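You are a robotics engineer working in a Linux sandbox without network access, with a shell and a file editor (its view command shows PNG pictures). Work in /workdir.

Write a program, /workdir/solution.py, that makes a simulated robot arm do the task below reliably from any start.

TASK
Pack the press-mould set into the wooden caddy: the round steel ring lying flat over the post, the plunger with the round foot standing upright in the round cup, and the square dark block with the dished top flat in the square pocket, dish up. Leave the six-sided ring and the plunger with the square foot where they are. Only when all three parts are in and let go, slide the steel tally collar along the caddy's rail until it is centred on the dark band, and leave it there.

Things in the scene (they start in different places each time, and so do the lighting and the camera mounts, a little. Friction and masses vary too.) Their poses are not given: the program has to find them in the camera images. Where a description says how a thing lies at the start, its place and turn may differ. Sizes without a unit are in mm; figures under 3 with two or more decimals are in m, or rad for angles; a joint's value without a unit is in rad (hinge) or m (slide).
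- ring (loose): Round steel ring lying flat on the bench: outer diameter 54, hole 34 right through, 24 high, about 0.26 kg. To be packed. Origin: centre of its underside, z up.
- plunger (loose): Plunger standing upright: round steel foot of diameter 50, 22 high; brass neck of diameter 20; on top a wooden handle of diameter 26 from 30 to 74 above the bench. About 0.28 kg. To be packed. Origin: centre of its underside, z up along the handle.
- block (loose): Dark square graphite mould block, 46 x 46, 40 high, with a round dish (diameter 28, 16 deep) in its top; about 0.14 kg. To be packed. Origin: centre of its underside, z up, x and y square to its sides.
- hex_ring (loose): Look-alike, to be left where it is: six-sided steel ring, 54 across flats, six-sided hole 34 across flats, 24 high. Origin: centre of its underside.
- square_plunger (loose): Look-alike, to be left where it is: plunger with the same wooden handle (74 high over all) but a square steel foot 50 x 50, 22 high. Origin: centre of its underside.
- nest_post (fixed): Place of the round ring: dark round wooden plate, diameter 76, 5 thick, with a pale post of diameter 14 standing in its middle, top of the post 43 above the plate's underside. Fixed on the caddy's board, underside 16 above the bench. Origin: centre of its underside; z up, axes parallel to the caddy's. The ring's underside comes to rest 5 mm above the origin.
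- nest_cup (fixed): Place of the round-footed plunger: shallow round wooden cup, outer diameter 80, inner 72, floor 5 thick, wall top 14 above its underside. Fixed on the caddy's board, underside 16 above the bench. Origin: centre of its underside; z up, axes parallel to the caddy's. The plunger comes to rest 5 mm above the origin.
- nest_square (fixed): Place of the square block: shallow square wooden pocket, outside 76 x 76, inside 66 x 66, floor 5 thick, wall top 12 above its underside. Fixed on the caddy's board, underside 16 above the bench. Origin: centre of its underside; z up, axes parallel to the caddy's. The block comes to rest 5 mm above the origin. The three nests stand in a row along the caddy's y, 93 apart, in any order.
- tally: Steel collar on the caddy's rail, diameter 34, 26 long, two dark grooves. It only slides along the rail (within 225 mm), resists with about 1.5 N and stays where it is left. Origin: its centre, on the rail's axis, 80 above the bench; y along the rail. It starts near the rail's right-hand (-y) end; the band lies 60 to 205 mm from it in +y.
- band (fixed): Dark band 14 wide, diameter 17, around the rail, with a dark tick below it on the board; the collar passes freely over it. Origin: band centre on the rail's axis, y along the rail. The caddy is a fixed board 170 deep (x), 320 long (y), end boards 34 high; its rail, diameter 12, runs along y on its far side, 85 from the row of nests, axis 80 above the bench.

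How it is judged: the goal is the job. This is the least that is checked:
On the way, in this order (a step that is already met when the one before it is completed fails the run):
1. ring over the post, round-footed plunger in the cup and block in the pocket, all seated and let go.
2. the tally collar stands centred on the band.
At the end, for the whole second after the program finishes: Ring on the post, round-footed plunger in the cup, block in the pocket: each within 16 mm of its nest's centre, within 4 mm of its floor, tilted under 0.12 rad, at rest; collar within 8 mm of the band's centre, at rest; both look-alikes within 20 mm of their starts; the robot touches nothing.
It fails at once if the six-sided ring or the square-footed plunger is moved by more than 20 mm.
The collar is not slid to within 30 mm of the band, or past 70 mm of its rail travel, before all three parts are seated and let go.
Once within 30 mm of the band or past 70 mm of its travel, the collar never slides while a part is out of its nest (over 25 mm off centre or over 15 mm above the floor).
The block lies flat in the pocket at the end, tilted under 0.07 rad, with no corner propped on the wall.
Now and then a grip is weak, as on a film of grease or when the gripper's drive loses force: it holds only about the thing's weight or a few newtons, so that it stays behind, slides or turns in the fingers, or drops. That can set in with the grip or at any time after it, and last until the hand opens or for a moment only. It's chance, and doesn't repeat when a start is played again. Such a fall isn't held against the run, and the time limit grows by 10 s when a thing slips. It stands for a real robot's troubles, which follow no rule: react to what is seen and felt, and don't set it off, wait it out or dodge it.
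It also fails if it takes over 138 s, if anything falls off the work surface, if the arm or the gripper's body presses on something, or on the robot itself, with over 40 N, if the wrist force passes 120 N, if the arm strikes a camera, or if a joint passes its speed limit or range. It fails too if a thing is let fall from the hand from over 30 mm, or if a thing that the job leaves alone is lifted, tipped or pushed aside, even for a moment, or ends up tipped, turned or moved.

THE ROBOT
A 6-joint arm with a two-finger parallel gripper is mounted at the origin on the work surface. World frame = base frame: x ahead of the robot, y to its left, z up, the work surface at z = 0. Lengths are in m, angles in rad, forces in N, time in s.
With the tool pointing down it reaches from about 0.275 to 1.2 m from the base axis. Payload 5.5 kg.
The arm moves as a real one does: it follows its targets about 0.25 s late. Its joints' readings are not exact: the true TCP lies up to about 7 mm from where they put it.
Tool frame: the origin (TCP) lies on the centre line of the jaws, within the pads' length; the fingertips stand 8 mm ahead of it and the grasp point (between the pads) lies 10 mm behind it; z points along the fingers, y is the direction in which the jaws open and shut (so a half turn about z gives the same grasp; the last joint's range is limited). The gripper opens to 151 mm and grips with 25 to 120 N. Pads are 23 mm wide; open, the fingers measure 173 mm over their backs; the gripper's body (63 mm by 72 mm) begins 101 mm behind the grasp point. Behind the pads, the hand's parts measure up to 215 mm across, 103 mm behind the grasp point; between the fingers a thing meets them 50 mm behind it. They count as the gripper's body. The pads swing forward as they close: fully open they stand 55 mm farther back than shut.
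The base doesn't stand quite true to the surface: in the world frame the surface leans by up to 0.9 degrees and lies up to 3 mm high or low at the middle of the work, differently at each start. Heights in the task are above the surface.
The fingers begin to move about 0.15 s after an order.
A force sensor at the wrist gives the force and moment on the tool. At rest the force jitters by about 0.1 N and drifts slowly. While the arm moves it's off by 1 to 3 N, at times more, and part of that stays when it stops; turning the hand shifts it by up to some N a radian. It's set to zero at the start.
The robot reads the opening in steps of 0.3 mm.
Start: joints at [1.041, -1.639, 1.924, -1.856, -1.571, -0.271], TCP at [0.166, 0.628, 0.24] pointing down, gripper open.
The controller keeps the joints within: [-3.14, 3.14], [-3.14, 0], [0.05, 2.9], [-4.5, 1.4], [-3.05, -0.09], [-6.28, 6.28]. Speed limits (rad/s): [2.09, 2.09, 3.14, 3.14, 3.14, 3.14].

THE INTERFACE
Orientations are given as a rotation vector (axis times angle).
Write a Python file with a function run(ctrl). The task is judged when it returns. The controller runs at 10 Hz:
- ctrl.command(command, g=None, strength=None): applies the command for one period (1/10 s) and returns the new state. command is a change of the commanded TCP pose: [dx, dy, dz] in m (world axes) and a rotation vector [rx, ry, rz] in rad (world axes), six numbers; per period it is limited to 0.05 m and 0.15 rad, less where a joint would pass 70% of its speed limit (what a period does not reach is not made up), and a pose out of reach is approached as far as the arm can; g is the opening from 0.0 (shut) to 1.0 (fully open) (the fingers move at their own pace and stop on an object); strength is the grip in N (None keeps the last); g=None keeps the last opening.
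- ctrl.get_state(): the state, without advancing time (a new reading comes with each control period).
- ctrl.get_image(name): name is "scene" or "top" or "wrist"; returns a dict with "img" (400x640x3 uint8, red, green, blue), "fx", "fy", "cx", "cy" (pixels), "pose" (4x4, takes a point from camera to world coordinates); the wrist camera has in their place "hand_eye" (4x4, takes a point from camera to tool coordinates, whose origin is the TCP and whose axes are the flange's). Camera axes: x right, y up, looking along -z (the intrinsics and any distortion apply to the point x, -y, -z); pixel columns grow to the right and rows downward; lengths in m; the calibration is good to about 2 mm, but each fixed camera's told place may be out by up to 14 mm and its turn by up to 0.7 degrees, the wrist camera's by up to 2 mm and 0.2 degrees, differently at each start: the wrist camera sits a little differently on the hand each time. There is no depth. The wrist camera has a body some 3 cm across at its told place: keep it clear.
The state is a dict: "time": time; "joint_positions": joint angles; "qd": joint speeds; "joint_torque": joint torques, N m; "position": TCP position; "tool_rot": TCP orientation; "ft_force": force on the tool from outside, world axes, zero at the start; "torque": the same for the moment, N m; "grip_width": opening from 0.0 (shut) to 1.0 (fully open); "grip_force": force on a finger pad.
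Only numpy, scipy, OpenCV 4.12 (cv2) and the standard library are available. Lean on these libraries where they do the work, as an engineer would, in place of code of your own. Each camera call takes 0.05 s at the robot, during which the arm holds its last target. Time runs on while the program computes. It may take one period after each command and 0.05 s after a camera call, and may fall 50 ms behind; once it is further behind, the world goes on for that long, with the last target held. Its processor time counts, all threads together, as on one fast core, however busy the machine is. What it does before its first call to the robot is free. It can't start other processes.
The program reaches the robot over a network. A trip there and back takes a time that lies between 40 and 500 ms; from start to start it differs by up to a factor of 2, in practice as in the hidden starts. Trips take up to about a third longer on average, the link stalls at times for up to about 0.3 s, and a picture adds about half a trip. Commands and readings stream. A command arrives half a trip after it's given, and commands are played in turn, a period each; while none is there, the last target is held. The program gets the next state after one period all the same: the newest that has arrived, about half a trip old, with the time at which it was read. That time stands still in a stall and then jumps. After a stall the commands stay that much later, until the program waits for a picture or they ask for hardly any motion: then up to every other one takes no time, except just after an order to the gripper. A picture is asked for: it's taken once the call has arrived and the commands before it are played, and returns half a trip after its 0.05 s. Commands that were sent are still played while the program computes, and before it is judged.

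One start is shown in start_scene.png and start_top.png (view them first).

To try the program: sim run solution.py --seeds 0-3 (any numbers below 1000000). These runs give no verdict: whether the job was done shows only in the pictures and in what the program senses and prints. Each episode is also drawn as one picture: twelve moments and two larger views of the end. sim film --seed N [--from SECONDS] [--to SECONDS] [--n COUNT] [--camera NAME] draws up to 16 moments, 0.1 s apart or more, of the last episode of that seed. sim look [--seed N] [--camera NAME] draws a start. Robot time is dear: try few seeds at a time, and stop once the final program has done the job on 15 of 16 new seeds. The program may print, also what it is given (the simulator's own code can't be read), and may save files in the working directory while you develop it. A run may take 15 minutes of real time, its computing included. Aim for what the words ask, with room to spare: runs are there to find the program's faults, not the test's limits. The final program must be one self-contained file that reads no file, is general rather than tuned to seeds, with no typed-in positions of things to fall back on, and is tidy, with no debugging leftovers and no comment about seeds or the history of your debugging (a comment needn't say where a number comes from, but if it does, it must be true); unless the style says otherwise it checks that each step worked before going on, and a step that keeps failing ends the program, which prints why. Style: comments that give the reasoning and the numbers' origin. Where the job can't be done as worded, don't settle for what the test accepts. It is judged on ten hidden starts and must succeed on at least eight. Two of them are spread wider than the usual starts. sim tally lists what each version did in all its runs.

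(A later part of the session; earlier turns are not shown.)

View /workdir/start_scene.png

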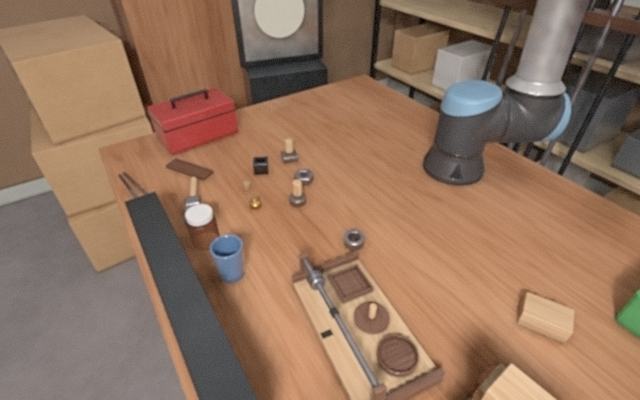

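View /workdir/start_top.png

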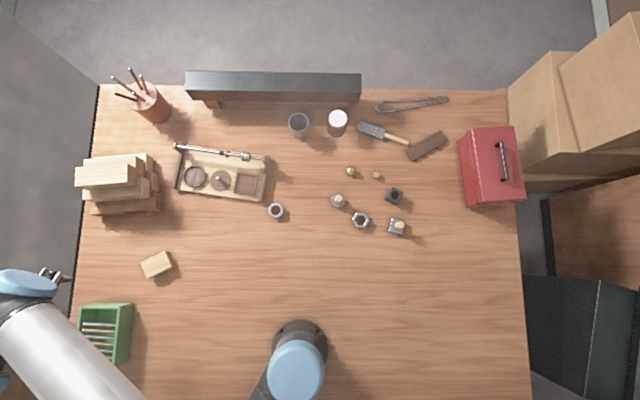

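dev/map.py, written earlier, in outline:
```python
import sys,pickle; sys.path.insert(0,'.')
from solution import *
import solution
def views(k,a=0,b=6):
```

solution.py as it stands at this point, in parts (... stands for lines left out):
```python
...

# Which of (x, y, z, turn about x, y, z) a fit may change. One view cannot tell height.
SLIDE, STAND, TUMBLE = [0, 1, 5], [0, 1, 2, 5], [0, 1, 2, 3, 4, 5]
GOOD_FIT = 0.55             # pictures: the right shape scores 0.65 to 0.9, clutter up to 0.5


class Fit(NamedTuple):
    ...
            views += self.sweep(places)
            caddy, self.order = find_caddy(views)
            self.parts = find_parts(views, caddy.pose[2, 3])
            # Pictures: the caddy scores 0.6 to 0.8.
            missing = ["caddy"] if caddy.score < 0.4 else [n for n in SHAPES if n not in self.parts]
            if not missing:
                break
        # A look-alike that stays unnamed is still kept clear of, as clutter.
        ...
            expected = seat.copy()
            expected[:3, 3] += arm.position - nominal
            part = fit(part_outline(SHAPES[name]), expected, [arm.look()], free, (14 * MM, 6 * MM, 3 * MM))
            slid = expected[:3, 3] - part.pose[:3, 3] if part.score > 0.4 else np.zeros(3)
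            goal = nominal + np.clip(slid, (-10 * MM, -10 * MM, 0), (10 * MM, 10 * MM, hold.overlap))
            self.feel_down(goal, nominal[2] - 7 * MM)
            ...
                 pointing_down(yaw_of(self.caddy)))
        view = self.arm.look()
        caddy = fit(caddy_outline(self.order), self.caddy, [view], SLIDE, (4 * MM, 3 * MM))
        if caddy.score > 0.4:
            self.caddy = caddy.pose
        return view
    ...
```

```bash
cd /workdir; python3 - <<'E'
s=open('/workdir/solution.py').read()
def rep(a,b):
    global s
    assert a in s,a
    s=s.replace(a,b)
rep('''GOOD_FIT = 0.55             # pictures: the right shape scores 0.65 to 0.9, clutter up to 0.5
''','''GOOD_FIT = 0.5              # pictures: the right shape scores 0.6 to 0.9, clutter up to 0.4
GOOD_CADDY_FIT = 0.3        # pictures: the caddy, with its softer edges, scores 0.45 to 0.65
''')
rep('''            # Pictures: the caddy scores 0.6 to 0.8.
            missing = ["caddy"] if caddy.score < 0.4 else [n for n in SHAPES if n not in self.parts]
''','''            missing = [name for name in SHAPES if name not in self.parts]
            if caddy.score < GOOD_CADDY_FIT:
                missing.append("caddy")
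''')
rep('if caddy.score > 0.4:','if caddy.score > GOOD_CADDY_FIT:')
rep('if part.score > 0.4 else np.zeros(3)','if part.score > GOOD_FIT else np.zeros(3)')
open('/workdir/solution.py','w').write(s)
E
cat solution.py | head -480; awk 'length>110' solution.py
```

```bash
cd /workdir; tail -n +481 solution.py; cat > dev/t8.py <<'E'
import sys; sys.path.insert(0,'dev')
from map import *
# how does a caddy fit score where there is no caddy?
for k in (0,6,30):
    V,sh,_=views(k,4,6); print(round(find_caddy(V)[0].score,2),end=' ')
E
python3 dev/t8.py
```

```text
"""Pack the press-mould set into its caddy, then slide the tally collar onto the band.

Everything is measured with the wrist camera, because that camera shares the
hand's position error (up to 7 mm) and so cancels it.

1. Survey the bench and fit outline models to the caddy and to all five parts.
   The look-alikes get models too, so that each part is named by comparison.
2. Whatever else is not bare bench goes into a height map, which decides the
   direction of the jaws and the route of each carry.
3. For each part: look closely, grip, carry low and round other things, set it
   down by feel, and look whether it is seated. A lost part is found again.
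4. Look at all three nests once more, then slide the collar and check it.

Lengths are in metres. "Task" marks a number from the task description,
"pictures" one that was measured in wrist pictures.
"""
from itertools import product
from typing import NamedTuple

import cv2
import numpy as np
from scipy import ndimage, sparse
from scipy.optimize import least_squares
from scipy.sparse.csgraph import dijkstra
from scipy.spatial.transform import Rotation, Slerp

MM = 0.001
UP = np.array([0.0, 0.0, 1.0])


class Failure(Exception):
    """A step failed in a way that ends the program."""


# ------------------------------------------------------------------ dimensions

class Shape(NamedTuple):
    sides: int              # of the outline; 0 is round
    radius: float           # across the flats, halved
    top: float              # height of the grey top face
    hole: float = 0.0       # radius of a hole right through
    dish: float = 0.0       # radius of a dish
    handle: bool = False


# All from the task.
SHAPES = {
    "ring": Shape(0, 27 * MM, 24 * MM, hole=17 * MM),
    "hex_ring": Shape(6, 27 * MM, 24 * MM, hole=17 * MM),
    "plunger": Shape(0, 25 * MM, 22 * MM, handle=True),
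    "square_plunger": Shape(4, 25 * MM, 22 * MM, handle=True),
    "block": Shape(4, 23 * MM, 40 * MM, dish=14 * MM),
}
HANDLE_RADIUS, HANDLE_FOOT, HANDLE_TOP = 13 * MM, 30 * MM, 74 * MM

# The caddy's frame lies on the bench under the middle nest, x towards the rail.
BOARD_TOP, NEST_FLOOR, NEST_PITCH = 16 * MM, 21 * MM, 93 * MM          # task
POST_RADIUS, POST_TOP, END_BOARD_TOP = 7 * MM, 59 * MM, 34 * MM        # task
RAIL_X, RAIL_Z, RAIL_RADIUS = 85 * MM, 80 * MM, 6 * MM                 # task
COLLAR_RADIUS, BAND_WIDTH, HALF_LENGTH = 17 * MM, 14 * MM, 160 * MM    # task
BOARD_X = (-53 * MM, 117 * MM)      # pictures
END_BOARD_Y = 150 * MM              # pictures: inner face
GROOVE_Y = 7 * MM                   # pictures: from the collar's centre
TICK_X = (100 * MM, 112 * MM)       # pictures: the tick's middle stretch
NESTS = {                           # task: outside of each part's nest
    "ring": Shape(0, 38 * MM, 21 * MM),
    "plunger": Shape(0, 40 * MM, 30 * MM),
    "block": Shape(4, 38 * MM, 28 * MM),
}

RAIL_STEP = 0.5 * MM
RAIL_YS = np.arange(-END_BOARD_Y, END_BOARD_Y, RAIL_STEP)      # where the rail is searched

FULL_OPENING = 151 * MM             # task
LINK = 80 * MM                      # gives the task's 55 mm swing of the pads


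def tip_reach(opening):
    """How far the fingertips stand ahead of the TCP: 8 mm shut, less when open."""
    return 8 * MM - LINK + np.sqrt(LINK ** 2 - (opening / 2) ** 2)


def finger_boxes(opening):
    """One finger as (half width, inner y, outer y, height above the tip).

    Pad size from the task; the carrier and the links' knuckle from pictures.
    """
    face = opening / 2
    return [(11.5 * MM, face, face + 11 * MM, 0.0),
            (15 * MM, face, face + 18 * MM, 33 * MM),
            (20 * MM, face, face + 33 * MM, 50 * MM)]


# -------------------------------------------------------------------- geometry

def make_pose(position, rotation):
    pose = np.eye(4)
    pose[:3, :3], pose[:3, 3] = rotation.as_matrix(), position
    return pose


def upright(position, yaw=0.0):
    return make_pose(position, Rotation.from_euler("z", yaw))


def transform(pose, points):
    return np.asarray(points, float) @ pose[:3, :3].T + pose[:3, 3]


def yaw_of(pose):
    return np.arctan2(pose[1, 0], pose[0, 0])


def tilt_of(pose):
    return np.arccos(np.clip(pose[2, 2], -1, 1))


def wrap(angle, period):
    return (angle + period / 2) % period - period / 2


class Grid:
    """Square cells over the bench within reach; arrays are indexed [x, y]."""
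    LOW, HIGH = np.array([0.25, -0.70]), np.array([0.95, 0.60])

    def __init__(self, cell):
        self.cell = cell
        self.shape = tuple(np.round((self.HIGH - self.LOW) / cell).astype(int))

    def index(self, points):
        return (np.asarray(points)[..., :2] - self.LOW) / self.cell

    def place(self, index):
        return self.LOW + np.asarray(index) * self.cell

    def points(self):
        return self.place(np.moveaxis(np.indices(self.shape), 0, -1))

    def read(self, array, points):
        index = np.moveaxis(self.index(points), -1, 0)
        return ndimage.map_coordinates(array, index, order=1, mode="nearest")


# ---------------------------------------------------------------------- camera

class View:
    """A wrist picture as three channels that are 0 on bare bench, NaN on the hand.

    Colour ratios ignore shadows. In pictures, steel and graphite tops have a
    log blue/red 0.45 above the bench's ("grey"), and the caddy's board has a
    log green excess 0.06 above it ("pale"); each is scaled to 1. "light" is
    the log brightness.
    """

    def __init__(self, shot, tool, opening):
        camera = tool @ shot["hand_eye"]
        self.eye = camera[:3, 3]
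        lens = np.array([[shot["fx"], 0, shot["cx"]], [0, shot["fy"], shot["cy"]], [0, 0, 1]])
        self.matrix = lens @ np.diag([1, -1, -1]) @ np.linalg.inv(camera)[:3]
        # The camera blurs colour but sharpens brightness, so brightness is blurred to
        # match before ratios are taken. The offset calms nearly black pixels.
        image = shot["img"].astype(np.float32) + 8
        luma = cv2.cvtColor(image, cv2.COLOR_RGB2GRAY)
        matched = image + (cv2.GaussianBlur(luma, (0, 0), 1.5) - luma)[..., None]
        red, green, blue = cv2.split(np.log(np.maximum(cv2.GaussianBlur(matched, (0, 0), 0.6), 4)))
        self.channels = {"grey": (blue - red) / 0.45,
                         "pale": (green - 0.55 * red - 0.45 * blue) / 0.06,
                         "light": np.log(cv2.GaussianBlur(luma, (0, 0), 0.7))}
        hand = self._hand_mask(tool, opening, red.shape)
        for image in self.channels.values():
            image -= np.median(image[::4, ::4][~hand[::4, ::4]])
            image[hand] = np.nan

    def _hand_mask(self, tool, opening, shape):
        """Cover each finger, from its tip back to the body, with 5 px to spare."""
        mask = np.zeros(shape, np.uint8)
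        tip = tip_reach(opening)
        face = opening / 2
        # Pictures: the pad and the two links, each as a half width, a radius, and
        # the (y, z) of its two ends in the tool frame.
        bars = [(11.5 * MM, 5.5 * MM, (face + 5.5 * MM, tip - 5.5 * MM), (face + 5.5 * MM, tip - 45 * MM)),
                (14 * MM, 6 * MM, (face + 11 * MM, tip - 45 * MM), (11.5 * MM, -118 * MM)),
                (19 * MM, 11 * MM, (face + 22 * MM, tip - 65 * MM), (22 * MM, -140 * MM))]
        cube = np.array(list(product((-1, 1), repeat=3)))
        for side, (half, radius, *ends) in product((1, -1), bars):
            corners = np.vstack([cube * (half, radius, radius) + (0, side * y, z) for y, z in ends])
            pixels = self.project(transform(tool, corners))
            cv2.fillConvexPoly(mask, cv2.convexHull(pixels.astype(np.int32)), 1)
        mask[int(0.78 * shape[0]):] = 1         # pictures: the body fills the rest
        return cv2.dilate(mask, np.ones((11, 11), np.uint8)) > 0

    def project(self, points):
        image = points @ self.matrix[:, :3].T + self.matrix[:, 3]
        return (image[..., :2] / image[..., 2:]).astype(np.float32)

    def sample(self, channel, points):
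        """The channel at a 2-D array of world points; NaN where it is not seen."""
        return cv2.remap(self.channels[channel], self.project(points), None,
                         cv2.INTER_LINEAR, borderValue=np.nan)

    def flatten(self, channel, grid, plane):
        """The channel laid on the plane z = plane . (x, y, 1), as a grid array."""
        to_xy = np.array([[0, grid.cell, grid.LOW[0]], [grid.cell, 0, grid.LOW[1]], [0, 0, 1]])
        to_world = np.array([[1, 0, 0], [0, 1, 0], plane, [0, 0, 1]])
        return cv2.warpPerspective(self.channels[channel], self.matrix @ to_world @ to_xy,
                                   grid.shape[::-1], borderValue=np.nan,
                                   flags=cv2.INTER_LINEAR | cv2.WARP_INVERSE_MAP)

    def mark_things(self, known):
        """Add the channel "thing": 1 on anything but bare bench, NaN on the known hulls."""
        grey, pale, light = (self.channels[name] for name in ("grey", "pale", "light"))
        # Pictures: the bench's grain stays within 0.2 in both colours. Dark wood is
        # told from a shadow by being greyer and less pale than the bench.
        thing = (grey > 0.45) | (pale > 0.27) | (pale < -0.35) | ((light < -0.2) & (grey - pale > 0.28))
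        # Drop specks, then grow by 2 px, about the disagreement between views.
        thing = cv2.dilate(cv2.erode(thing.astype(np.float32), np.ones((3, 3))), np.ones((7, 7)))
        blank = np.zeros(grey.shape, np.uint8)
        for corners in known:
            cv2.fillConvexPoly(blank, cv2.convexHull(self.project(corners).astype(np.int32)), 1)
        thing[np.isnan(grey) | (cv2.dilate(blank, np.ones((9, 9))) > 0)] = np.nan
        self.channels["thing"] = thing


def mean_seen(values, axis=0):
    """Mean over the values that are not NaN; 0, bare bench, where there is none."""
    values = np.asarray(values)
    return np.nansum(values, axis) / np.maximum(np.isfinite(values).sum(axis), 1)


def mosaic(views, channel, grid, plane):
    layers = [np.clip(view.flatten(channel, grid, plane), -0.2, 1) for view in views]
    return mean_seen(layers).astype(np.float32)


# -------------------------------------------------------------- outline models

class Edge(NamedTuple):
    """Points on an outline, where a channel falls along the given normals."""
    channel: str
    points: np.ndarray
    normals: np.ndarray
    tangents: np.ndarray

    def only(self, keep):
        return Edge(self.channel, *(array[keep] for array in self[1:]))

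    def flipped(self):
        return self._replace(normals=-self.normals)


def rim(channel, sides, radius, z, y=0.0, count=48):
    """A level circle or regular polygon, with a flat facing x."""
    angle = (np.arange(count) + 0.5) * 2 * np.pi / count
    facing = angle - wrap(angle, 2 * np.pi / sides) if sides else angle
    ray, normals = (np.column_stack([np.cos(a), np.sin(a), 0 * a]) for a in (angle, facing))
    points = ray * (radius / np.cos(angle - facing))[:, None] + (0, y, z)
    return Edge(channel, points, normals, np.cross(UP, normals))


def line(channel, start, end, normal, count):
    along = np.subtract(end, start) / np.linalg.norm(np.subtract(end, start))
    return Edge(channel, np.linspace(start, end, count),
                np.tile(normal, (count, 1)), np.tile(along, (count, 1)))


def rod(channel, start, end, radius, eye, count):
    """The two sides of a cylinder as the eye sees them."""
    side = np.cross(np.subtract(end, start), eye - start)
    side /= np.linalg.norm(side)
    return [line(channel, start + n * radius, end + n * radius, n, count) for n in (side, -side)]


def faces(edge, eye):
    return np.sum((eye - edge.points) * edge.normals, axis=1) > 0


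def off_axis(points, eye, z):
    """Distance from the z axis at which the sight lines to points pass height z."""
    share = (z - points[:, 2:]) / (eye[2] - points[:, 2:])
    return np.linalg.norm((points + share * (eye - points))[:, :2], axis=1)


def part_outline(shape):
    """Only the top face is modelled: the polished sides mirror the bench."""
    top = [rim("grey", shape.sides, shape.radius, shape.top)]
    if shape.hole:
        top.append(rim("grey", shape.sides, shape.hole, shape.top, count=36).flipped())
    if shape.dish:
        top.append(rim("light", 0, shape.dish, shape.top, count=20).flipped())

    def outline(eye):
        if not shape.handle:
            return top
        clear = np.min([off_axis(top[0].points, eye, z)
                        for z in np.linspace(HANDLE_FOOT, HANDLE_TOP, 5)], axis=0)
        edges = [top[0].only(clear > HANDLE_RADIUS + 2 * MM)]
        cap = rim("pale", 0, HANDLE_RADIUS, HANDLE_TOP, count=32)
        sides = rod("pale", UP * (HANDLE_FOOT + 4 * MM), UP * HANDLE_TOP, HANDLE_RADIUS, eye, 10)
        # The handle is pale against the bench, but shows against the foot by not being grey.
        for edge in [cap.only(~faces(cap, eye))] + sides:
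            behind = off_axis(edge.points, eye, shape.top)
            edges += [edge.only(behind > 1.2 * shape.radius + 2 * MM),
                      edge.only(behind < shape.radius - 2 * MM).flipped()._replace(channel="grey")]
        return edges
    return outline


def caddy_outline(order):
    """Board, rail and the nests, whose parts `order` names from -y to +y."""
    fixed = [line("pale", (x, -0.14, BOARD_TOP), (x, 0.14, BOARD_TOP), (np.sign(x), 0, 0), 24)
             for x in BOARD_X]

    def outline(eye):
        edges = fixed + rod("grey", np.array([RAIL_X, -0.07, RAIL_Z]),
                            np.array([RAIL_X, 0.13, RAIL_Z]), RAIL_RADIUS, eye, 20)
        for slot, name in enumerate(order):
            nest, y = NESTS[name], (slot - 1) * NEST_PITCH
            # A dark nest ends at its foot on the near side and at its rim on the far side.
            foot, brim = (rim("pale", nest.sides, nest.radius, z, y) for z in (BOARD_TOP, nest.top))
            edges += [foot.only(faces(foot, eye)).flipped(), brim.only(~faces(brim, eye)).flipped()]
            if name == "ring":
                edges += rod("pale", np.array([0, y, NEST_FLOOR + 8 * MM]),
                             np.array([0, y, POST_TOP]), POST_RADIUS, eye, 10)
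        return edges
    return outline


# --------------------------------------------------------------- model fitting

# Which of (x, y, z, turn about x, y, z) a fit may change. One view cannot tell height.
SLIDE, STAND, TUMBLE = [0, 1, 5], [0, 1, 2, 5], [0, 1, 2, 3, 4, 5]
GOOD_FIT = 0.5              # pictures: the right shape scores 0.6 to 0.9, clutter up to 0.4
GOOD_CADDY_FIT = 0.3        # pictures: the caddy, with its softer edges, scores 0.45 to 0.65


class Fit(NamedTuple):
    pose: np.ndarray
    score: float            # share of the visible outline that lies on an edge


def find_edges(outline, pose, views, reach):
    """Search along each outline normal for the steepest fall of its channel.

    Returns the offsets, their strengths (0 to 1), and the offsets' derivatives
    with respect to a small shift and turn of the model.
    """
    pitch = 0.5 * MM
    steps = np.arange(-reach - 2.5 * MM, reach + 2.6 * MM, pitch)
    offsets, strengths, slopes = [np.empty(0)], [np.empty(0)], [np.empty((0, 6))]
    for view in views:
        edges = [e for e in outline(transform(np.linalg.inv(pose), view.eye)) if len(e.points)]
        arms, normals, tangents = (np.vstack([e[k] for e in edges]) @ pose[:3, :3].T
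                                   for k in (1, 2, 3))
        points = arms + pose[:3, 3]
        probes = points[:, None] + steps[:, None] * normals[:, None]
        channels = np.repeat([e.channel for e in edges], [len(e.points) for e in edges])
        profile = np.empty(probes.shape[:2], np.float32)
        for channel in {e.channel for e in edges}:
            profile[channels == channel] = view.sample(channel, probes[channels == channel])
        seen = np.isfinite(profile).all(axis=1)
        # Colour, compared over 5 mm, says which edge is meant; a step of brightness
        # over 2 mm, of either sign, says exactly where it lies.
        fall = np.maximum(profile[seen, :-10] - profile[seen, 10:], 0)
        light = np.nan_to_num(view.sample("light", probes))[seen]
        response = fall ** 2 * (0.1 + np.minimum(np.abs(light[:, 3:-7] - light[:, 7:-3]), 0.6))
        best = response.argmax(axis=1)[:, None]
        near = np.abs(np.arange(response.shape[1]) - best) <= 3
        weight = near * np.maximum(response - 0.6 * np.take_along_axis(response, best, 1), 1e-9)
        offsets.append(weight @ steps[5:-5] / weight.sum(axis=1))
        strengths.append(np.minimum(np.take_along_axis(fall, best, 1)[:, 0] / 0.35, 1))
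        # An edge point only fixes the plane through the eye and the outline's tangent.
        across = np.cross(tangents[seen], points[seen] - view.eye)
        across /= np.sum(across * normals[seen], axis=1, keepdims=True)
        slopes.append(np.hstack([across, np.cross(arms[seen], across)]))
    return np.concatenate(offsets), np.concatenate(strengths), np.vstack(slopes)


def fit(outline, pose, views, free, reaches=(8 * MM, 4 * MM, 3 * MM)):
    """Move a model onto its edges in the views, searching ever more narrowly."""
    pose, score = pose.copy(), 0.0
    for reach in reaches:
        offsets, strengths, slopes = find_edges(outline, pose, views, reach)
        if strengths.sum() < 15:
            return Fit(pose, 0.0)
        # Unknowns in mm and in 1/30 rad, which moves a part's edge about 1 mm. Light
        # damping holds what the edges do not fix, such as the turn of a round part.
        units = np.array([MM, MM, MM, 1 / 30, 1 / 30, 1 / 30])
        design = (slopes * units / MM)[:, free]
        damping = 0.15 * np.eye(len(free))
        system = np.vstack([design * strengths[:, None] ** 2, damping])
        target = np.append(offsets / MM * strengths ** 2, np.zeros(len(damping)))
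        solution = least_squares(lambda x: system @ x - target, np.zeros(len(damping)),
                                 jac=lambda x: system, loss="cauchy", f_scale=reach / MM / 4,
                                 xtol=0.02, ftol=0.002).x
        change = np.zeros(6)
        change[free] = solution * units[free]
        pose[:3, 3] += change[:3]
        pose[:3, :3] = Rotation.from_rotvec(change[3:]).as_matrix() @ pose[:3, :3]
        miss = offsets / MM - design @ solution
        score = np.mean(strengths * np.exp(-0.5 * miss ** 2))      # 1 mm is about a pixel
    return Fit(pose, score)


def fit_part(name, position, views):
    """Fit an upright part of unknown turn: first its place, as if it were round."""
    shape = SHAPES[name]
    pose = fit(part_outline(shape._replace(sides=0)), upright(position), views,
               [0, 1, 2], (12 * MM, 7 * MM)).pose
    if shape.sides:
        # Corners show as a harmonic of the greyness on a circle just outside the flats.
        circle = rim("grey", 0, 1.1 * shape.radius, shape.top).points
        grey = mean_seen([v.sample("grey", transform(pose, circle)[None])[0] for v in views])
        turns = np.exp(1j * shape.sides * np.arctan2(circle[:, 1], circle[:, 0]))
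        pose = upright(pose[:3, 3], np.angle(-grey @ turns) / shape.sides)
    return fit(part_outline(shape), pose, views, STAND, (5 * MM, 3 * MM, 3 * MM))


def grey_patches(views, plane):
    """Grey patches of about a part's size, as (place on the bench, views that show it).

    Only those seen at least twice count, since it takes two views to tell height.
    """
    grid = Grid(3 * MM)
    grey = mosaic(views, "grey", grid, plane + UP * 30 * MM)
    radius = np.hypot(*np.mgrid[-14:15, -14:15]) * grid.cell
    # Every part's top is grey 14 to 25 mm from its centre and has ended by 33 mm.
    inside = (radius > 14 * MM) & (radius < 25 * MM)
    outside = (radius > 33 * MM) & (radius < 42 * MM)
    response = cv2.filter2D(grey, -1, inside / inside.sum() - outside / outside.sum())
    peaks = np.argwhere((response == ndimage.maximum_filter(response, 17)) & (response > 0.2))
    for peak in sorted(peaks, key=lambda p: -response[tuple(p)])[:14]:
        place = np.append(grid.place(peak), plane @ np.append(grid.place(peak), 1))
        around = rim("grey", 0, 32 * MM, 30 * MM, count=12).points[None] + place
        clear = [v for v in views if np.isfinite(v.sample("grey", around)).mean() > 0.7]
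        if len(clear) >= 2:
            yield place, sorted(clear, key=lambda v: np.linalg.norm(v.eye - place))[:3]


def find_parts(views, level):
    """Name each grey patch after the shape that fits it best; returns {name: pose}."""
    found = {}
    for place, near in grey_patches(views, UP * level):
        fits = {name: fit_part(name, place, near) for name in SHAPES}
        name = max(fits, key=lambda n: fits[n].score)
        # Task: the bench leans by 16 mm a metre at most, so a standing part is near its level.
        standing = abs(fits[name].pose[2, 3] - level) < 20 * MM
        if standing and fits[name].score > (found[name].score if name in found else GOOD_FIT):
            found[name] = fits[name]
    return {name: part.pose for name, part in found.items()}


def find_fallen(name, views, plane, others):
    """The best Fit of a part that may stand on the caddy or lean on an edge.

    `others` are the poses of the other parts, which must not be taken for it.
    """
    shape, best = SHAPES[name], Fit(np.eye(4), 0.0)
    top = upright(UP * shape.top)
    for place, near in grey_patches(views, plane + UP * BOARD_TOP / 2):
        if any(np.linalg.norm(place[:2] - pose[:2, 3]) < 30 * MM for pose in others):
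            continue
        fits = [fit_part(name, place, near)]
        for tilt, angle in product((0.25, 0.6), np.radians(np.arange(0, 360, 60))):
            lean = Rotation.from_rotvec([tilt * np.cos(angle), tilt * np.sin(angle), 0])
            start = fits[0].pose @ top @ make_pose((0, 0, 0), lean) @ np.linalg.inv(top)
            leaning = fit(part_outline(shape), start, near, TUMBLE, (8 * MM, 5 * MM, 3 * MM, 3 * MM))
            # More freedom always fits a little better, so a lean has to earn its place.
            if 0.13 < tilt_of(leaning.pose) < 0.9:
                fits.append(leaning._replace(score=leaning.score - 0.04))
        low_enough = [f for f in fits if -20 * MM < f.pose[2, 3] - place[2] < POST_TOP]
        best = max([best, *low_enough], key=lambda f: f.score)
    return best


def find_caddy(views):
    """Match the pale board with its three dark nests; returns (Fit, nest order)."""
    grid = Grid(5 * MM)
    pale = mosaic(views, "pale", grid, (0, 0, NEST_FLOOR))
    half = 38                                   # cells: the caddy and a border of bench
    padded = np.pad(pale, half)
        if np.linalg.norm(position - self.position) > 3 * MM or (rotation * self.rotation.inv()).magnitude() > 0.01:
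        tops = self.bench.tops(self.obstacles(name), np.linalg.norm(self.bench.xy - pose[:2, 3], axis=2) < reach)
```

```text
    cells = np.moveaxis(np.mgrid[-half:half + 1, -half:half + 1], 0, -1) * grid.cell
    matches = []
    for yaw in np.radians(np.arange(-60, 61, 4)):       # the rail is on the far side
        x, y = np.moveaxis(cells @ upright((0, 0, 0), yaw)[:2, :2], -1, 0)
        board = (x > BOARD_X[0]) & (x < BOARD_X[1]) & (np.abs(y) < END_BOARD_Y)
        board &= np.hypot(x, wrap(y, NEST_PITCH)) > 40 * MM
        match = cv2.matchTemplate(padded, board.astype(np.float32), cv2.TM_CCOEFF)
        _, value, _, (column, row) = cv2.minMaxLoc(match)
        matches.append((value, yaw, grid.place((row, column))))
    _, yaw, place = max(matches, key=lambda m: m[0])
    pose = upright((*place, 0), yaw)
    views = sorted(views, key=lambda v: np.linalg.norm(v.eye - pose[:3, 3]))[:4]
    # Any order of the nests is good enough to settle the pose before they are told apart.
    pose = fit(caddy_outline(list(NESTS)), pose, views, STAND, (12 * MM, 8 * MM, 5 * MM)).pose

    def paleness(slot, points):
        points = transform(pose, np.add(points, (0, (slot - 1) * NEST_PITCH, 0)))[None]
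        return mean_seen([view.sample("pale", points) for view in views], None)

    # Only the square pocket covers the board at its corners; only the post is pale on top.
    corners = list(product((-33 * MM, 33 * MM), (-33 * MM, 33 * MM), (NESTS["block"].top,)))
    pocket = min(range(3), key=lambda slot: paleness(slot, corners))
    post = max({0, 1, 2} - {pocket}, key=lambda slot: paleness(slot, [UP * (POST_TOP - 4 * MM)]))
    order = [{pocket: "block", post: "ring"}.get(slot, "plunger") for slot in range(3)]
    pose = fit(caddy_outline(order), pose, views, STAND, (6 * MM,)).pose
    return fit(caddy_outline(order), pose, views, STAND, (4 * MM, 3 * MM)), order


def along_rail(view, caddy, channel, spots):
    """Profiles of a channel along RAIL_YS, one for each (x, z) in the caddy's frame."""
    points = [np.column_stack(np.broadcast_arrays(x, RAIL_YS, z)) for x, z in spots]
    return np.nan_to_num(view.sample(channel, transform(caddy, points)))


def over_rail(radius, degrees):
    """(x, z) of points on a cylinder round the rail, by their angle from its top."""
    return [(RAIL_X + radius * np.sin(a), RAIL_Z + radius * np.cos(a)) for a in np.radians(degrees)]


def darkness(profile, width):
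    """How much darker a stretch of this width is than both its neighbours."""
    count = round(width / RAIL_STEP)
    mean = ndimage.uniform_filter1d(profile, count | 1)
    return (np.roll(mean, count) + np.roll(mean, -count)) / 2 - mean


def find_collar(view, caddy):
    """The collar's y: roughly where the rail is wide, exactly by its two grooves."""
    wide = along_rail(view, caddy, "grey", over_rail(COLLAR_RADIUS, (-35, 35))).min(axis=0)
    wide = ndimage.uniform_filter1d(wide, round(22 * MM / RAIL_STEP))
    light = along_rail(view, caddy, "light", over_rail(COLLAR_RADIUS, range(-20, 21, 10)))
    groove, shift = darkness(light.mean(axis=0), 2 * MM), round(GROOVE_Y / RAIL_STEP)
    grooves = np.minimum(np.roll(groove, shift), np.roll(groove, -shift))
    best = np.argmax(grooves * (np.abs(RAIL_YS - RAIL_YS[wide.argmax()]) < 10 * MM))
    if wide[best] < 0.3 or grooves[best] < 0.05:
        raise Failure("the collar cannot be seen on the rail")
    return RAIL_YS[best]


def find_band(view, caddy, collar):
    """The band's y, from the band and its tick together; the collar may hide either."""
    band = along_rail(view, caddy, "light", over_rail(8.5 * MM, (-25, 0, 25)))
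    tick = along_rail(view, caddy, "light", [(x, BOARD_TOP) for x in np.linspace(*TICK_X, 4)])
    dark = darkness(band.mean(axis=0), BAND_WIDTH) + darkness(tick.mean(axis=0), BAND_WIDTH)
    dark *= (RAIL_YS > collar + 40 * MM) & (RAIL_YS < collar + 225 * MM)    # task: 60 to 205
    if dark.max() < 0.6:
        raise Failure("the band cannot be seen on the rail")
    return RAIL_YS[dark.argmax()]


# ------------------------------------------------------------------- obstacles

def part_corners(shape, pose):
    """Points whose convex hull holds the part."""
    rims = [rim("", shape.sides, shape.radius, z).points for z in (0, shape.top)]
    if shape.handle:
        rims.append(rim("", 0, HANDLE_RADIUS, HANDLE_TOP).points)
    return transform(pose, np.vstack(rims))


class Bench:
    """Heights above the bench of everything that the hand has to keep clear of."""

    def __init__(self, views, plane, caddy, order, parts):
        self.grid = Grid(4 * MM)
        self.plane = plane
        self.xy = self.grid.points()
        self.floor = self.xy @ plane[:2] + plane[2]
        self.fixed = np.maximum(self._clutter(views, caddy, parts), self._caddy(caddy, order))

    def _local(self, pose):
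        return np.moveaxis((self.xy - pose[:2, 3]) @ pose[:2, :2], -1, 0)

    def _caddy(self, caddy, order):
        x, y = self._local(caddy)
        inside = (x > BOARD_X[0]) & (x < BOARD_X[1]) & (np.abs(y) < HALF_LENGTH + 2 * MM)
        # The whole rail counts as being as big as the collar; so do its end posts.
        heights = [inside * np.where(np.abs(y) > END_BOARD_Y, END_BOARD_TOP, BOARD_TOP),
                   (inside & (np.abs(x - RAIL_X) < COLLAR_RADIUS)) * (RAIL_Z + COLLAR_RADIUS)]
        for slot, name in enumerate(order):
            nest, v = NESTS[name], y - (slot - 1) * NEST_PITCH
            radius = np.maximum(np.abs(x), np.abs(v)) if nest.sides else np.hypot(x, v)
            wall = radius > nest.radius - 6 * MM
            heights.append((radius < nest.radius) * np.where(wall, nest.top, NEST_FLOOR))
            if name == "ring":
                heights.append((radius < POST_RADIUS) * POST_TOP)
        return np.max(heights, axis=0)

    def _clutter(self, views, caddy, parts):
        """Carve space: a point is free if any view shows bare bench behind it.

        This errs on the tall side. The modelled things are blanked out first,
        because their true shapes are known.
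        """
        box = list(product(BOARD_X, (-HALF_LENGTH, HALF_LENGTH), (0, END_BOARD_TOP)))
        rail = list(product((RAIL_X - COLLAR_RADIUS, RAIL_X + COLLAR_RADIUS),
                            (-HALF_LENGTH, HALF_LENGTH), (0, RAIL_Z + COLLAR_RADIUS)))
        known = [transform(caddy, box), transform(caddy, rail)]
        known += [part_corners(SHAPES[name], pose) for name, pose in parts.items()]
        for view in views:
            view.mark_things(known)
        # What no view shows at all is not trusted to be bare.
        unseen = np.isnan([view.flatten("grey", self.grid, self.plane) for view in views]).all(axis=0)
        heights = unseen * 30 * MM
        for z in np.arange(8, 161, 8) * MM:
            layers = np.array([v.flatten("thing", self.grid, self.plane + UP * z) for v in views])
            # A single view cannot tell height, so it only vouches for low things.
            votes = np.sum(layers > 0.5, axis=0) >= (2 if z > 40 * MM else 1)
            solid = (votes & ~np.any(layers <= 0.5, axis=0)).astype(np.uint8)
            # High up, thin specks are chance crossings of sight lines to different things.
            size = 5 if z > 60 * MM else 3
            heights[cv2.morphologyEx(solid, cv2.MORPH_OPEN, np.ones((size, size))) > 0] = z
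        return heights

    def heights(self, parts):
        """The height map with the given {name: pose} parts standing on it."""
        heights = self.fixed.copy()
        for name, pose in parts.items():
            shape = SHAPES[name]
            solids = [(shape, shape.top)]
            if shape.handle:
                solids.append((Shape(0, HANDLE_RADIUS, HANDLE_TOP), HANDLE_TOP))
            for solid, top in solids:
                corners = transform(pose, rim("", solid.sides, solid.radius, top).points)
                cells = np.round(self.grid.index(corners)[:, ::-1]).astype(np.int32)
                mask = cv2.fillConvexPoly(np.zeros(self.grid.shape, np.uint8), cv2.convexHull(cells), 1)
                heights = np.maximum(heights, mask * (corners[:, 2].max() - self.floor))
        return heights

    def tops(self, heights, cells=None):
        """World points on top of the given cells, or else of all occupied ones."""
        return np.dstack([self.xy, self.floor + heights])[heights > 0 if cells is None else cells]

    def route(self, heights, start, goal):
        """A smooth way across the bench that passes over as little as it can.

        A part that slips out then lands on bare bench and not on a neighbour.
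        """
        grid = Grid(10 * MM)
        xy = grid.points()
        cost = np.ones(grid.shape)
        # Nearness costs: to anything at all, more to what is higher than the nests'
        # walls (the end boards), and most to what reaches up to the hand.
        for height, reach in ((0, 65 * MM), (32 * MM, 60 * MM), (50 * MM, 90 * MM)):
            gap = self.grid.read(ndimage.distance_transform_edt(heights <= height), xy) * self.grid.cell
            cost += 15 * np.clip((reach - gap) / (35 * MM), 0, 1) ** 2
        cost[np.linalg.norm(xy, axis=-1) < 0.31] = 1000      # task: reach begins at 0.275
        node = np.arange(cost.size).reshape(grid.shape)
        pairs = [(node[1:], node[:-1], 1), (node[:, 1:], node[:, :-1], 1),
                 (node[1:, 1:], node[:-1, :-1], 2 ** 0.5), (node[1:, :-1], node[:-1, 1:], 2 ** 0.5)]
        a, b, weight = np.hstack([[p.ravel(), q.ravel(), (cost.flat[p] + cost.flat[q]).ravel() * length]
                                  for p, q, length in pairs])
        graph = sparse.csr_matrix((weight, (a.astype(int), b.astype(int))), (cost.size, cost.size))
        first, last = (np.ravel_multi_index(np.round(grid.index(p)).astype(int), grid.shape, "clip")
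                       for p in (start, goal))
        _, previous = dijkstra(graph, directed=False, indices=last, return_predecessors=True)
        nodes = [first]
        while nodes[-1] != last:
            nodes.append(previous[nodes[-1]])
        way = np.vstack([start[:2], xy.reshape(-1, 2)[nodes[1:-1]], goal[:2]])
        if len(way) < 8:
            return np.linspace(start[:2], goal[:2], 12)
        # Mirroring the ends keeps them in place while the corners are rounded.
        way = np.pad(way, ((10, 10), (0, 0)), "reflect", reflect_type="odd")
        return ndimage.gaussian_filter1d(way, 2.0, axis=0)[10:-10]


def box_gaps(points, opening):
    """For points in a frame at the fingertips (z up): [(side gap, height)] per piece of the hand."""
    x, y = np.abs(points[:, 0]), np.abs(points[:, 1])
    body = (36 * MM, 0, 60 * MM, 100 * MM)      # task, widened for the links' roots
    camera = (110 * MM, 0, 30 * MM, 195 * MM)   # its told place, and 15 mm round that
    return [(np.hypot(np.maximum(x - half, 0), np.maximum(y - outer, 0)), height)
            for half, _, outer, height in finger_boxes(opening) + [body, camera]]


def hand_clearance(tops, tips, opening):
    """Least sideways gap between the hand, its fingertips at pose `tips`, and obstacles."""
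    points = transform(np.linalg.inv(tips), tops)
    return min(np.min(gap[points[:, 2] > height - 3 * MM], initial=1.0)
               for gap, height in box_gaps(points, opening))


# ------------------------------------------------------------------------- arm

PERIOD = 0.1
DOWN = Rotation.from_euler("x", np.pi)          # the tool, pointing down with no yaw


def pointing_down(yaw):
    return Rotation.from_euler("z", yaw) * DOWN


def tool_rotation(tips):
    """The tool's orientation for a fingertip pose, whose z points up the fingers."""
    return Rotation.from_matrix(tips[:3, :3]) * DOWN


class Arm:
    """Smooth moves of the commanded TCP pose, which can be stopped by a watch."""

    def __init__(self, ctrl):
        self.ctrl = ctrl
        self.state = ctrl.get_state()
        self.position = np.array(self.state["position"], float)
        self.rotation = Rotation.from_rotvec(self.state["tool_rot"])

    @property
    def opening(self):
        return self.state["grip_width"] * FULL_OPENING

    @property
    def force(self):
        return np.array(self.state["ft_force"])

    @property
    def yaw(self):
        return yaw_of(self.rotation.as_matrix())

    def empty(self):
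        """Whether the jaws have shut on nothing; the thinnest grip is 26 mm wide."""
        return self.opening < 10 * MM

    def step(self, position=None, rotation=None, **gripper):
        position = self.position if position is None else np.array(position, float)
        rotation = self.rotation if rotation is None else rotation
        change = np.append(position - self.position, (rotation * self.rotation.inv()).as_rotvec())
        self.state = self.ctrl.command(change, **gripper)
        self.position, self.rotation = position, rotation

    def move(self, way, rotation=None, speed=0.4, watch=None):
        """Go through one or more points; returns False if watch() stopped the move.

        0.4 m/s and 1.1 rad/s stay under the controller's limits (0.5, 1.5 and
        70% of the joint speeds), so no part of a command is dropped.
        """
        way = np.vstack([self.position, way])
        rotation = self.rotation if rotation is None else rotation
        turn = Slerp([0, 1], Rotation.concatenate([self.rotation, rotation]))
        length = np.append(0, np.cumsum(np.linalg.norm(np.diff(way, axis=0), axis=1)))
        cruise = max(length[-1] / speed, (rotation * self.rotation.inv()).magnitude() / 1.1)
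        # A steady speed, blurred over 0.4 s so that it sets in and dies away gently.
        pace = np.convolve(np.ones(max(1, int(np.ceil(cruise / PERIOD)))), [1, 2, 2, 1])
        for share in np.cumsum(pace) / pace.sum():
            self.step([np.interp(share * length[-1], length, axis) for axis in way.T], turn(share))
            if watch and watch():
                return False
        return True

    def settle(self, watch=None, within=2 * MM):
        """Wait for the arm, which lags 0.25 s, to arrive; False if watch() fired first."""
        for _ in range(15):
            self.step()
            if watch and watch():
                return False
            turn = Rotation.from_rotvec(self.state["tool_rot"]) * self.rotation.inv()
            if np.linalg.norm(self.state["position"] - self.position) < within and turn.magnitude() < 0.006:
                return True
        return True

    def halt(self):
        """Call the target back to where the arm was last seen."""
        self.step(self.position + np.clip(self.state["position"] - self.position, -28 * MM, 28 * MM))

    def pushed(self, limit):
        """A watch for the wrist force changing by `limit` from now."""
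        start = self.force
        return lambda: np.linalg.norm(self.force - start) > limit

    def set_jaws(self, opening, strength=None):
        self.step(g=min(opening / FULL_OPENING, 1.0), strength=strength)

    def open_to(self, opening):
        self.set_jaws(opening)
        for _ in range(25):
            if self.opening > opening - 2 * MM:
                return
< truncated lines 298-409 >
...f any(name == "caddy" or name in HOLDS for name in missing):
            raise Failure(f"not found: {', '.join(missing)}")
        # The bench is the plane through all origins. Two more rows hold it level
        # in a direction in which the things happen not to be spread out.
        origins = np.array([pose[:3, 3] for pose in (caddy.pose, *self.parts.values())])
        rows = np.vstack([np.column_stack([origins[:, :2], np.ones(len(origins))]), 0.12 * np.eye(3)[:2]])
        plane = np.linalg.lstsq(rows, np.append(origins[:, 2], [0, 0]), rcond=None)[0]
        lean = Rotation.from_rotvec([plane[1], -plane[0], 0])
        self.caddy = make_pose(caddy.pose[:3, 3], lean * Rotation.from_matrix(caddy.pose[:3, :3]))
        self.bench = Bench(views, plane, self.caddy, self.order, self.parts)
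        self.say(f"found {', '.join(self.parts)}; nests from the right: {', '.join(self.order)}")

    def seat(self, name):
        """The pose of a part that sits in the middle of its nest."""
        return self.caddy @ upright((0, (self.order.index(name) - 1) * NEST_PITCH, NEST_FLOOR))

    def in_nest(self, name, play=PLAY):
        """Whether a part, as last seen, is down in its nest and within `play` of its centre."""
        shape = SHAPES[name]
        local = np.linalg.inv(self.seat(name)) @ self.parts[name]
        if shape.sides:
            off = np.abs(part_corners(shape, local)[:, :2]).max() - shape.radius
        else:
            off = np.linalg.norm(local[:2, 3])
        # A ring that lies flat this near the centre can only be round its post.
        limit = 12 * MM if shape.hole else play
        seated = off < limit and abs(local[2, 3]) < 8 * MM and tilt_of(local) < 0.07
        self.say(f"{name} is {'' if seated else 'not '}seated, {off / MM:.1f} mm off centre")
        return seated

    def seen_seated(self, name, view, play=PLAY):
        part = fit(part_outline(SHAPES[name]), self.seat(name), [view], SLIDE, (10 * MM, 5 * MM, 3 * MM))
        if part.score < GOOD_FIT:
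            self.say(f"{name} does not show in its nest")
            return False
        self.parts[name] = part.pose
        return self.in_nest(name, play)

    def find_again(self, name):
        """Find a part that went astray: near the hand first, then anywhere."""
        x, y = self.arm.position[:2]
        self.arm.move([x, y, SURVEY_HEIGHT])
        x = max(x - 0.04, 0.33)             # the camera looks ahead; task: reach begins at 0.275
        others = [pose for other, pose in self.parts.items() if other != name]
        views = []
        for places in ([(x, y + 0.08), (x, y - 0.08)], SURVEY):
            views += self.sweep(places)
            part = find_fallen(name, views, self.bench.plane, others)
            if part.score > GOOD_FIT:
                self.parts[name] = part.pose
                self.say(f"{name} found again, tilted {tilt_of(part.pose):.2f} rad")
                return
        raise Failure(f"the {name} is nowhere to be seen right side up")

    # -- packing

    def choose_grasp(self, name):
        """Returns (fingertips' pose on the part, Hold, clearance) with the most room.

        A shallower grip or a narrower opening is taken only if it gains room.
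        """
        pose, usual = self.parts[name], HOLDS[name]
        # The hand leans with a leaning part; it then reaches farther out, and down to the bench.
        reach = 0.13 + 0.2 * np.sin(tilt_of(pose))
        tops = self.bench.tops(self.obstacles(name), np.linalg.norm(self.bench.xy - pose[:2, 3], axis=2) < reach)
        turns = np.linspace(0, 2 * np.pi, SHAPES[name].sides or 48, endpoint=False)
        options = []
        for turn, higher, narrower in product(turns, (0, 6 * MM), (0, 6 * MM)):
            hold = Hold(usual.width, usual.tips + higher, usual.overlap - higher, usual.spare - narrower)
            grasp = upright(UP * hold.tips, turn)
            # The grip is the same after half a turn, so a quarter turn to the nest is enough.
            twist = abs(wrap(yaw_of(pose @ grasp) - yaw_of(self.caddy), 2 * np.pi))
            if twist < np.pi / 2 + 0.02:
                room = hand_clearance(tops, pose @ grasp, hold.width + hold.spare)
                enough = 10 * MM if higher or narrower else 30 * MM
                merit = min(room, enough) - 1 * MM * twist - (higher + narrower) / 6
                options.append((merit, grasp, hold, room))
        return max(options, key=lambda option: option[0])[1:]

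    def pick(self, name):
        """Look closely at a part and grip it; returns the Hold, or None if that failed."""
        arm = self.arm
        grasp, hold, room = self.choose_grasp(name)
        tips = self.parts[name] @ grasp
        arm.set_jaws(hold.width + hold.spare)
        # From 125 mm up the part shows clear of the fingers, with the hand already turned.
        self.fly(transform(tips, UP * (125 * MM - hold.tips)), tool_rotation(tips))
        part = fit(part_outline(SHAPES[name]), self.parts[name], [arm.look()], SLIDE)
        if part.score < GOOD_FIT:
            self.say(f"{name} is not where it was seen")
            return None
        self.parts[name] = part.pose
        self.say(f"gripping {name}, {min(room, 0.05) / MM:.0f} mm or more clear of its neighbours")
        return hold if self.reach_and_grip(part.pose @ grasp, hold, GRIP_FORCE, room < 4 * MM) else None

    def reach_and_grip(self, tips, hold, strength, tight=False):
        """Come down along the fingers until their tips will close at `tips`, and grip."""
        arm = self.arm
        goal, back = transform(tips, UP * tip_reach(hold.width)), tips[:3, 2]
        arm.move(goal + back * (np.dot(arm.position - goal, back) - 10 * MM), tool_rotation(tips), 0.15)
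        # 12 N is well above the 1 to 3 N that motion alone shows. Where a finger
        # may well touch something, it goes slowly enough to stop in time.
        touched = arm.pushed(12)
        if not (arm.move(goal, speed=0.02 if tight else 0.08, watch=touched) and arm.settle(touched)):
            arm.halt()
            self.say("the fingers met something on the way down")
        elif arm.grip(hold.width, strength):
            return True
        else:
            self.say(f"the jaws closed to {arm.opening / MM:.0f} mm, which is not the part's width")
        arm.open_to(hold.width + hold.spare)
        return False

    def plan_carry(self, name, hold):
        """TCP points from above the held part's place to above its nest."""
        arm, seat = self.arm, self.seat(name)
        heights = self.obstacles(name)
        tops = self.bench.tops(heights)
        way = self.bench.route(heights, arm.position, seat[:3, 3])
        # Low, so that a fall is short; but high enough that a part which has slid to the
        # very tips of the fingers still clears what is below it.
        gap = hold.overlap + 10 * MM
        needed = []
        for place, yaw in zip(way, np.linspace(arm.yaw, yaw_of(seat), len(way))):
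            floor = self.bench.plane @ np.append(place, 1)
            points = transform(np.linalg.inv(upright((*place, 0), yaw)), tops)
            below = np.hypot(points[:, 0], points[:, 1]) < 45 * MM      # the block's corners, and 12 mm
            levels = [np.max(points[below, 2], initial=floor) + gap + hold.tips]
            levels += [np.max(points[side < 12 * MM, 2], initial=floor) + 12 * MM - height
                       for side, height in box_gaps(points, hold.width)]
            needed.append(max(levels) + tip_reach(hold.width))
        needed[0] = max(needed[0], arm.position[2] + gap)
        # Climb 15 mm early and sink 15 mm late, at 45 degrees, since the arm rounds corners.
        apart = np.linalg.norm(way[:, None] - way, axis=2)
        return np.column_stack([way, np.max(needed - np.maximum(apart - 15 * MM, 0), axis=1)])

    def carry(self, name, hold):
        """Take the held part to above its nest; returns whether it is still held."""
        arm, start = self.arm, self.arm.position[2]
        way = self.plan_carry(name, hold)

        def sagging():
            # A sound grip reads its full force. A weak one is given up only while
            # the part is still so low that letting go does no harm.
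            return arm.state["grip_force"] < 0.75 * GRIP_FORCE and arm.position[2] < start + 20 * MM

        if not arm.move(way[0], speed=0.1, watch=lambda: sagging() or arm.empty()) and sagging():
            self.say(f"the grip on the {name} is weak")
            arm.halt()
            arm.open_to(hold.width + hold.spare)
            return False
        # The pause lets the jaws shut if the part stayed behind, before they could drag it.
        held = arm.settle(arm.empty, 4 * MM)
        if held and (arm.rotation * pointing_down(arm.yaw).inv()).magnitude() > 0.1:
            held = arm.move(way[0], pointing_down(arm.yaw), watch=arm.empty)    # right a leaning part
        held = (held and arm.move(way[1:], pointing_down(yaw_of(self.caddy)), 0.2, arm.empty)
                and arm.settle(arm.empty))
        if not held:
            self.say(f"{name} slipped out of the hand")
        return held

    def set_down(self, name, hold):
        """Lower the held part until the nest takes its weight, and let go; False if it fell."""
        arm, seat = self.arm, self.seat(name)
        above, nominal = arm.position, seat[:3, 3] + UP * hold.tcp
        # First see only how far the part has slid; if it then lands too high, all of its place.
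        for free in ([2], [0, 1, 2], [0, 1, 2]):
            expected = seat.copy()
            expected[:3, 3] += arm.position - nominal
            part = fit(part_outline(SHAPES[name]), expected, [arm.look()], free, (14 * MM, 6 * MM, 3 * MM))
            slid = expected[:3, 3] - part.pose[:3, 3] if part.score > GOOD_FIT else np.zeros(3)
            goal = nominal + np.clip(slid, (-10 * MM, -10 * MM, 0), (10 * MM, 10 * MM, hold.overlap))
            self.feel_down(goal, nominal[2] - 7 * MM)
            held = not arm.empty()
            if not held:
                self.say(f"{name} slipped out over its nest")
            if not held or arm.position[2] - nominal[2] < hold.overlap + 2 * MM:
                arm.open_to(hold.width + 14 * MM)
                return held
            self.say(f"{name} was stopped above its nest")
            arm.move(above, speed=0.1)
        raise Failure(f"the {name} does not go into its nest")

    def feel_down(self, goal, lowest):
        """Lower to just above `goal`, then creep until contact, a lost part or height `lowest`.

        Measured: contact builds 12 N per mm and the arm takes 0.3 to 0.5 s to stop,
        so creeping at 6 mm/s presses with 20 to 40 N.
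        """
        arm, width = self.arm, self.arm.opening - 3 * MM

        def watch(limit):
            pushed = arm.pushed(limit)
            return lambda: pushed() or arm.opening < width

        bumped = watch(8)
        if not arm.empty() and arm.move(goal + UP * 4 * MM, speed=0.04, watch=bumped) and arm.settle(bumped):
            landed = watch(3)
            if arm.move([*goal[:2], lowest], speed=0.006, watch=landed):
                arm.settle(landed, 0.5 * MM)
        arm.halt()
        arm.settle()

    def pack(self, name):
        arm, lowered = self.arm, False
        for _ in range(ATTEMPTS):
            # A part is taken to be level if it stands on the bench or has just been set down.
            origin = self.parts[name][:3, 3]
            level = lowered or origin[2] - self.bench.plane @ (*origin[:2], 1) < BOARD_TOP / 3
            lowered, play = False, PLAY_IF_ASKEW
            hold = self.pick(name)
            if hold and self.carry(name, hold):
                lowered = self.set_down(name, hold)
                if lowered and level:
                    play = PLAY
                arm.move(arm.position + UP * 100 * MM, speed=0.2)
                if self.seen_seated(name, arm.look(), play):
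                    return
            self.find_again(name)
            if self.in_nest(name, play):
                return
        raise Failure(f"the {name} was not seated in {ATTEMPTS} attempts")

    # -- the collar

    def look_at_rail(self, y, opening):
        """Look from just beyond the rail, where the band's tick and the nests show too."""
        self.arm.set_jaws(opening)
        self.fly(transform(self.caddy, (RAIL_X + 25 * MM - CAMERA_AHEAD, y, 0.15)),
                 pointing_down(yaw_of(self.caddy)))
        view = self.arm.look()
        caddy = fit(caddy_outline(self.order), self.caddy, [view], SLIDE, (4 * MM, 3 * MM))
        if caddy.score > GOOD_CADDY_FIT:
            self.caddy = caddy.pose
        return view

    def confirm_packed(self):
        """Returns a view that shows the rail, once all three parts are known to be seated."""
        for _ in range(ATTEMPTS):
            view = self.look_at_rail(0, FULL_OPENING)
            repacked = False
            for name in [name for name in HOLDS if not self.seen_seated(name, view)]:
                self.find_again(name)
                if not self.in_nest(name):
                    self.pack(name)
                    repacked = True
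            if not repacked:
                return view
        raise Failure("the parts do not stay seated, so the collar is left alone")

    def slide_collar(self, start, end):
        arm, hold = self.arm, COLLAR_HOLD
        # Jaws across the rail: they then leave the collar where it is as they close.
        tips = self.caddy @ upright((RAIL_X, start, RAIL_Z - COLLAR_RADIUS + hold.tips), np.pi / 2)
        arm.set_jaws(hold.width + hold.spare)
        self.fly(tips[:3, 3] + UP * 65 * MM, tool_rotation(tips))
        # The lightest grip is plenty for 1.5 N and loads the rail least.
        if self.reach_and_grip(tips, hold, 25):
            jammed = arm.pushed(45)         # measured: being off the rail's line costs up to 30 N
            goal = arm.position + self.caddy[:3, 1] * (end - start)
            if not (arm.move(goal, speed=0.07, watch=jammed) and arm.settle(jammed)):
                arm.halt()
            arm.open_to(hold.width + hold.spare)
        arm.move(arm.position + UP * 65 * MM, speed=0.2)

    def set_tally(self, view):
        collar = find_collar(view, self.caddy)
        band = find_band(view, self.caddy, collar)
        for _ in range(ATTEMPTS):
            self.slide_collar(collar, band)
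            collar = find_collar(self.look_at_rail(band, self.arm.opening), self.caddy)
            self.say(f"collar is {(collar - band) / MM:+.1f} mm from the band")
            if abs(collar - band) < 3 * MM:     # the task allows 8
                return
        raise Failure(f"the collar was not centred in {ATTEMPTS} attempts")


def run(ctrl):
    job = Job(ctrl)
    try:
        job.survey()
        for name in HOLDS:
            job.pack(name)
        job.set_tally(job.confirm_packed())
        job.say("done")
    except Failure as failure:
        job.say(f"stopped: {failure}")
0.08 0.08 0.1
```

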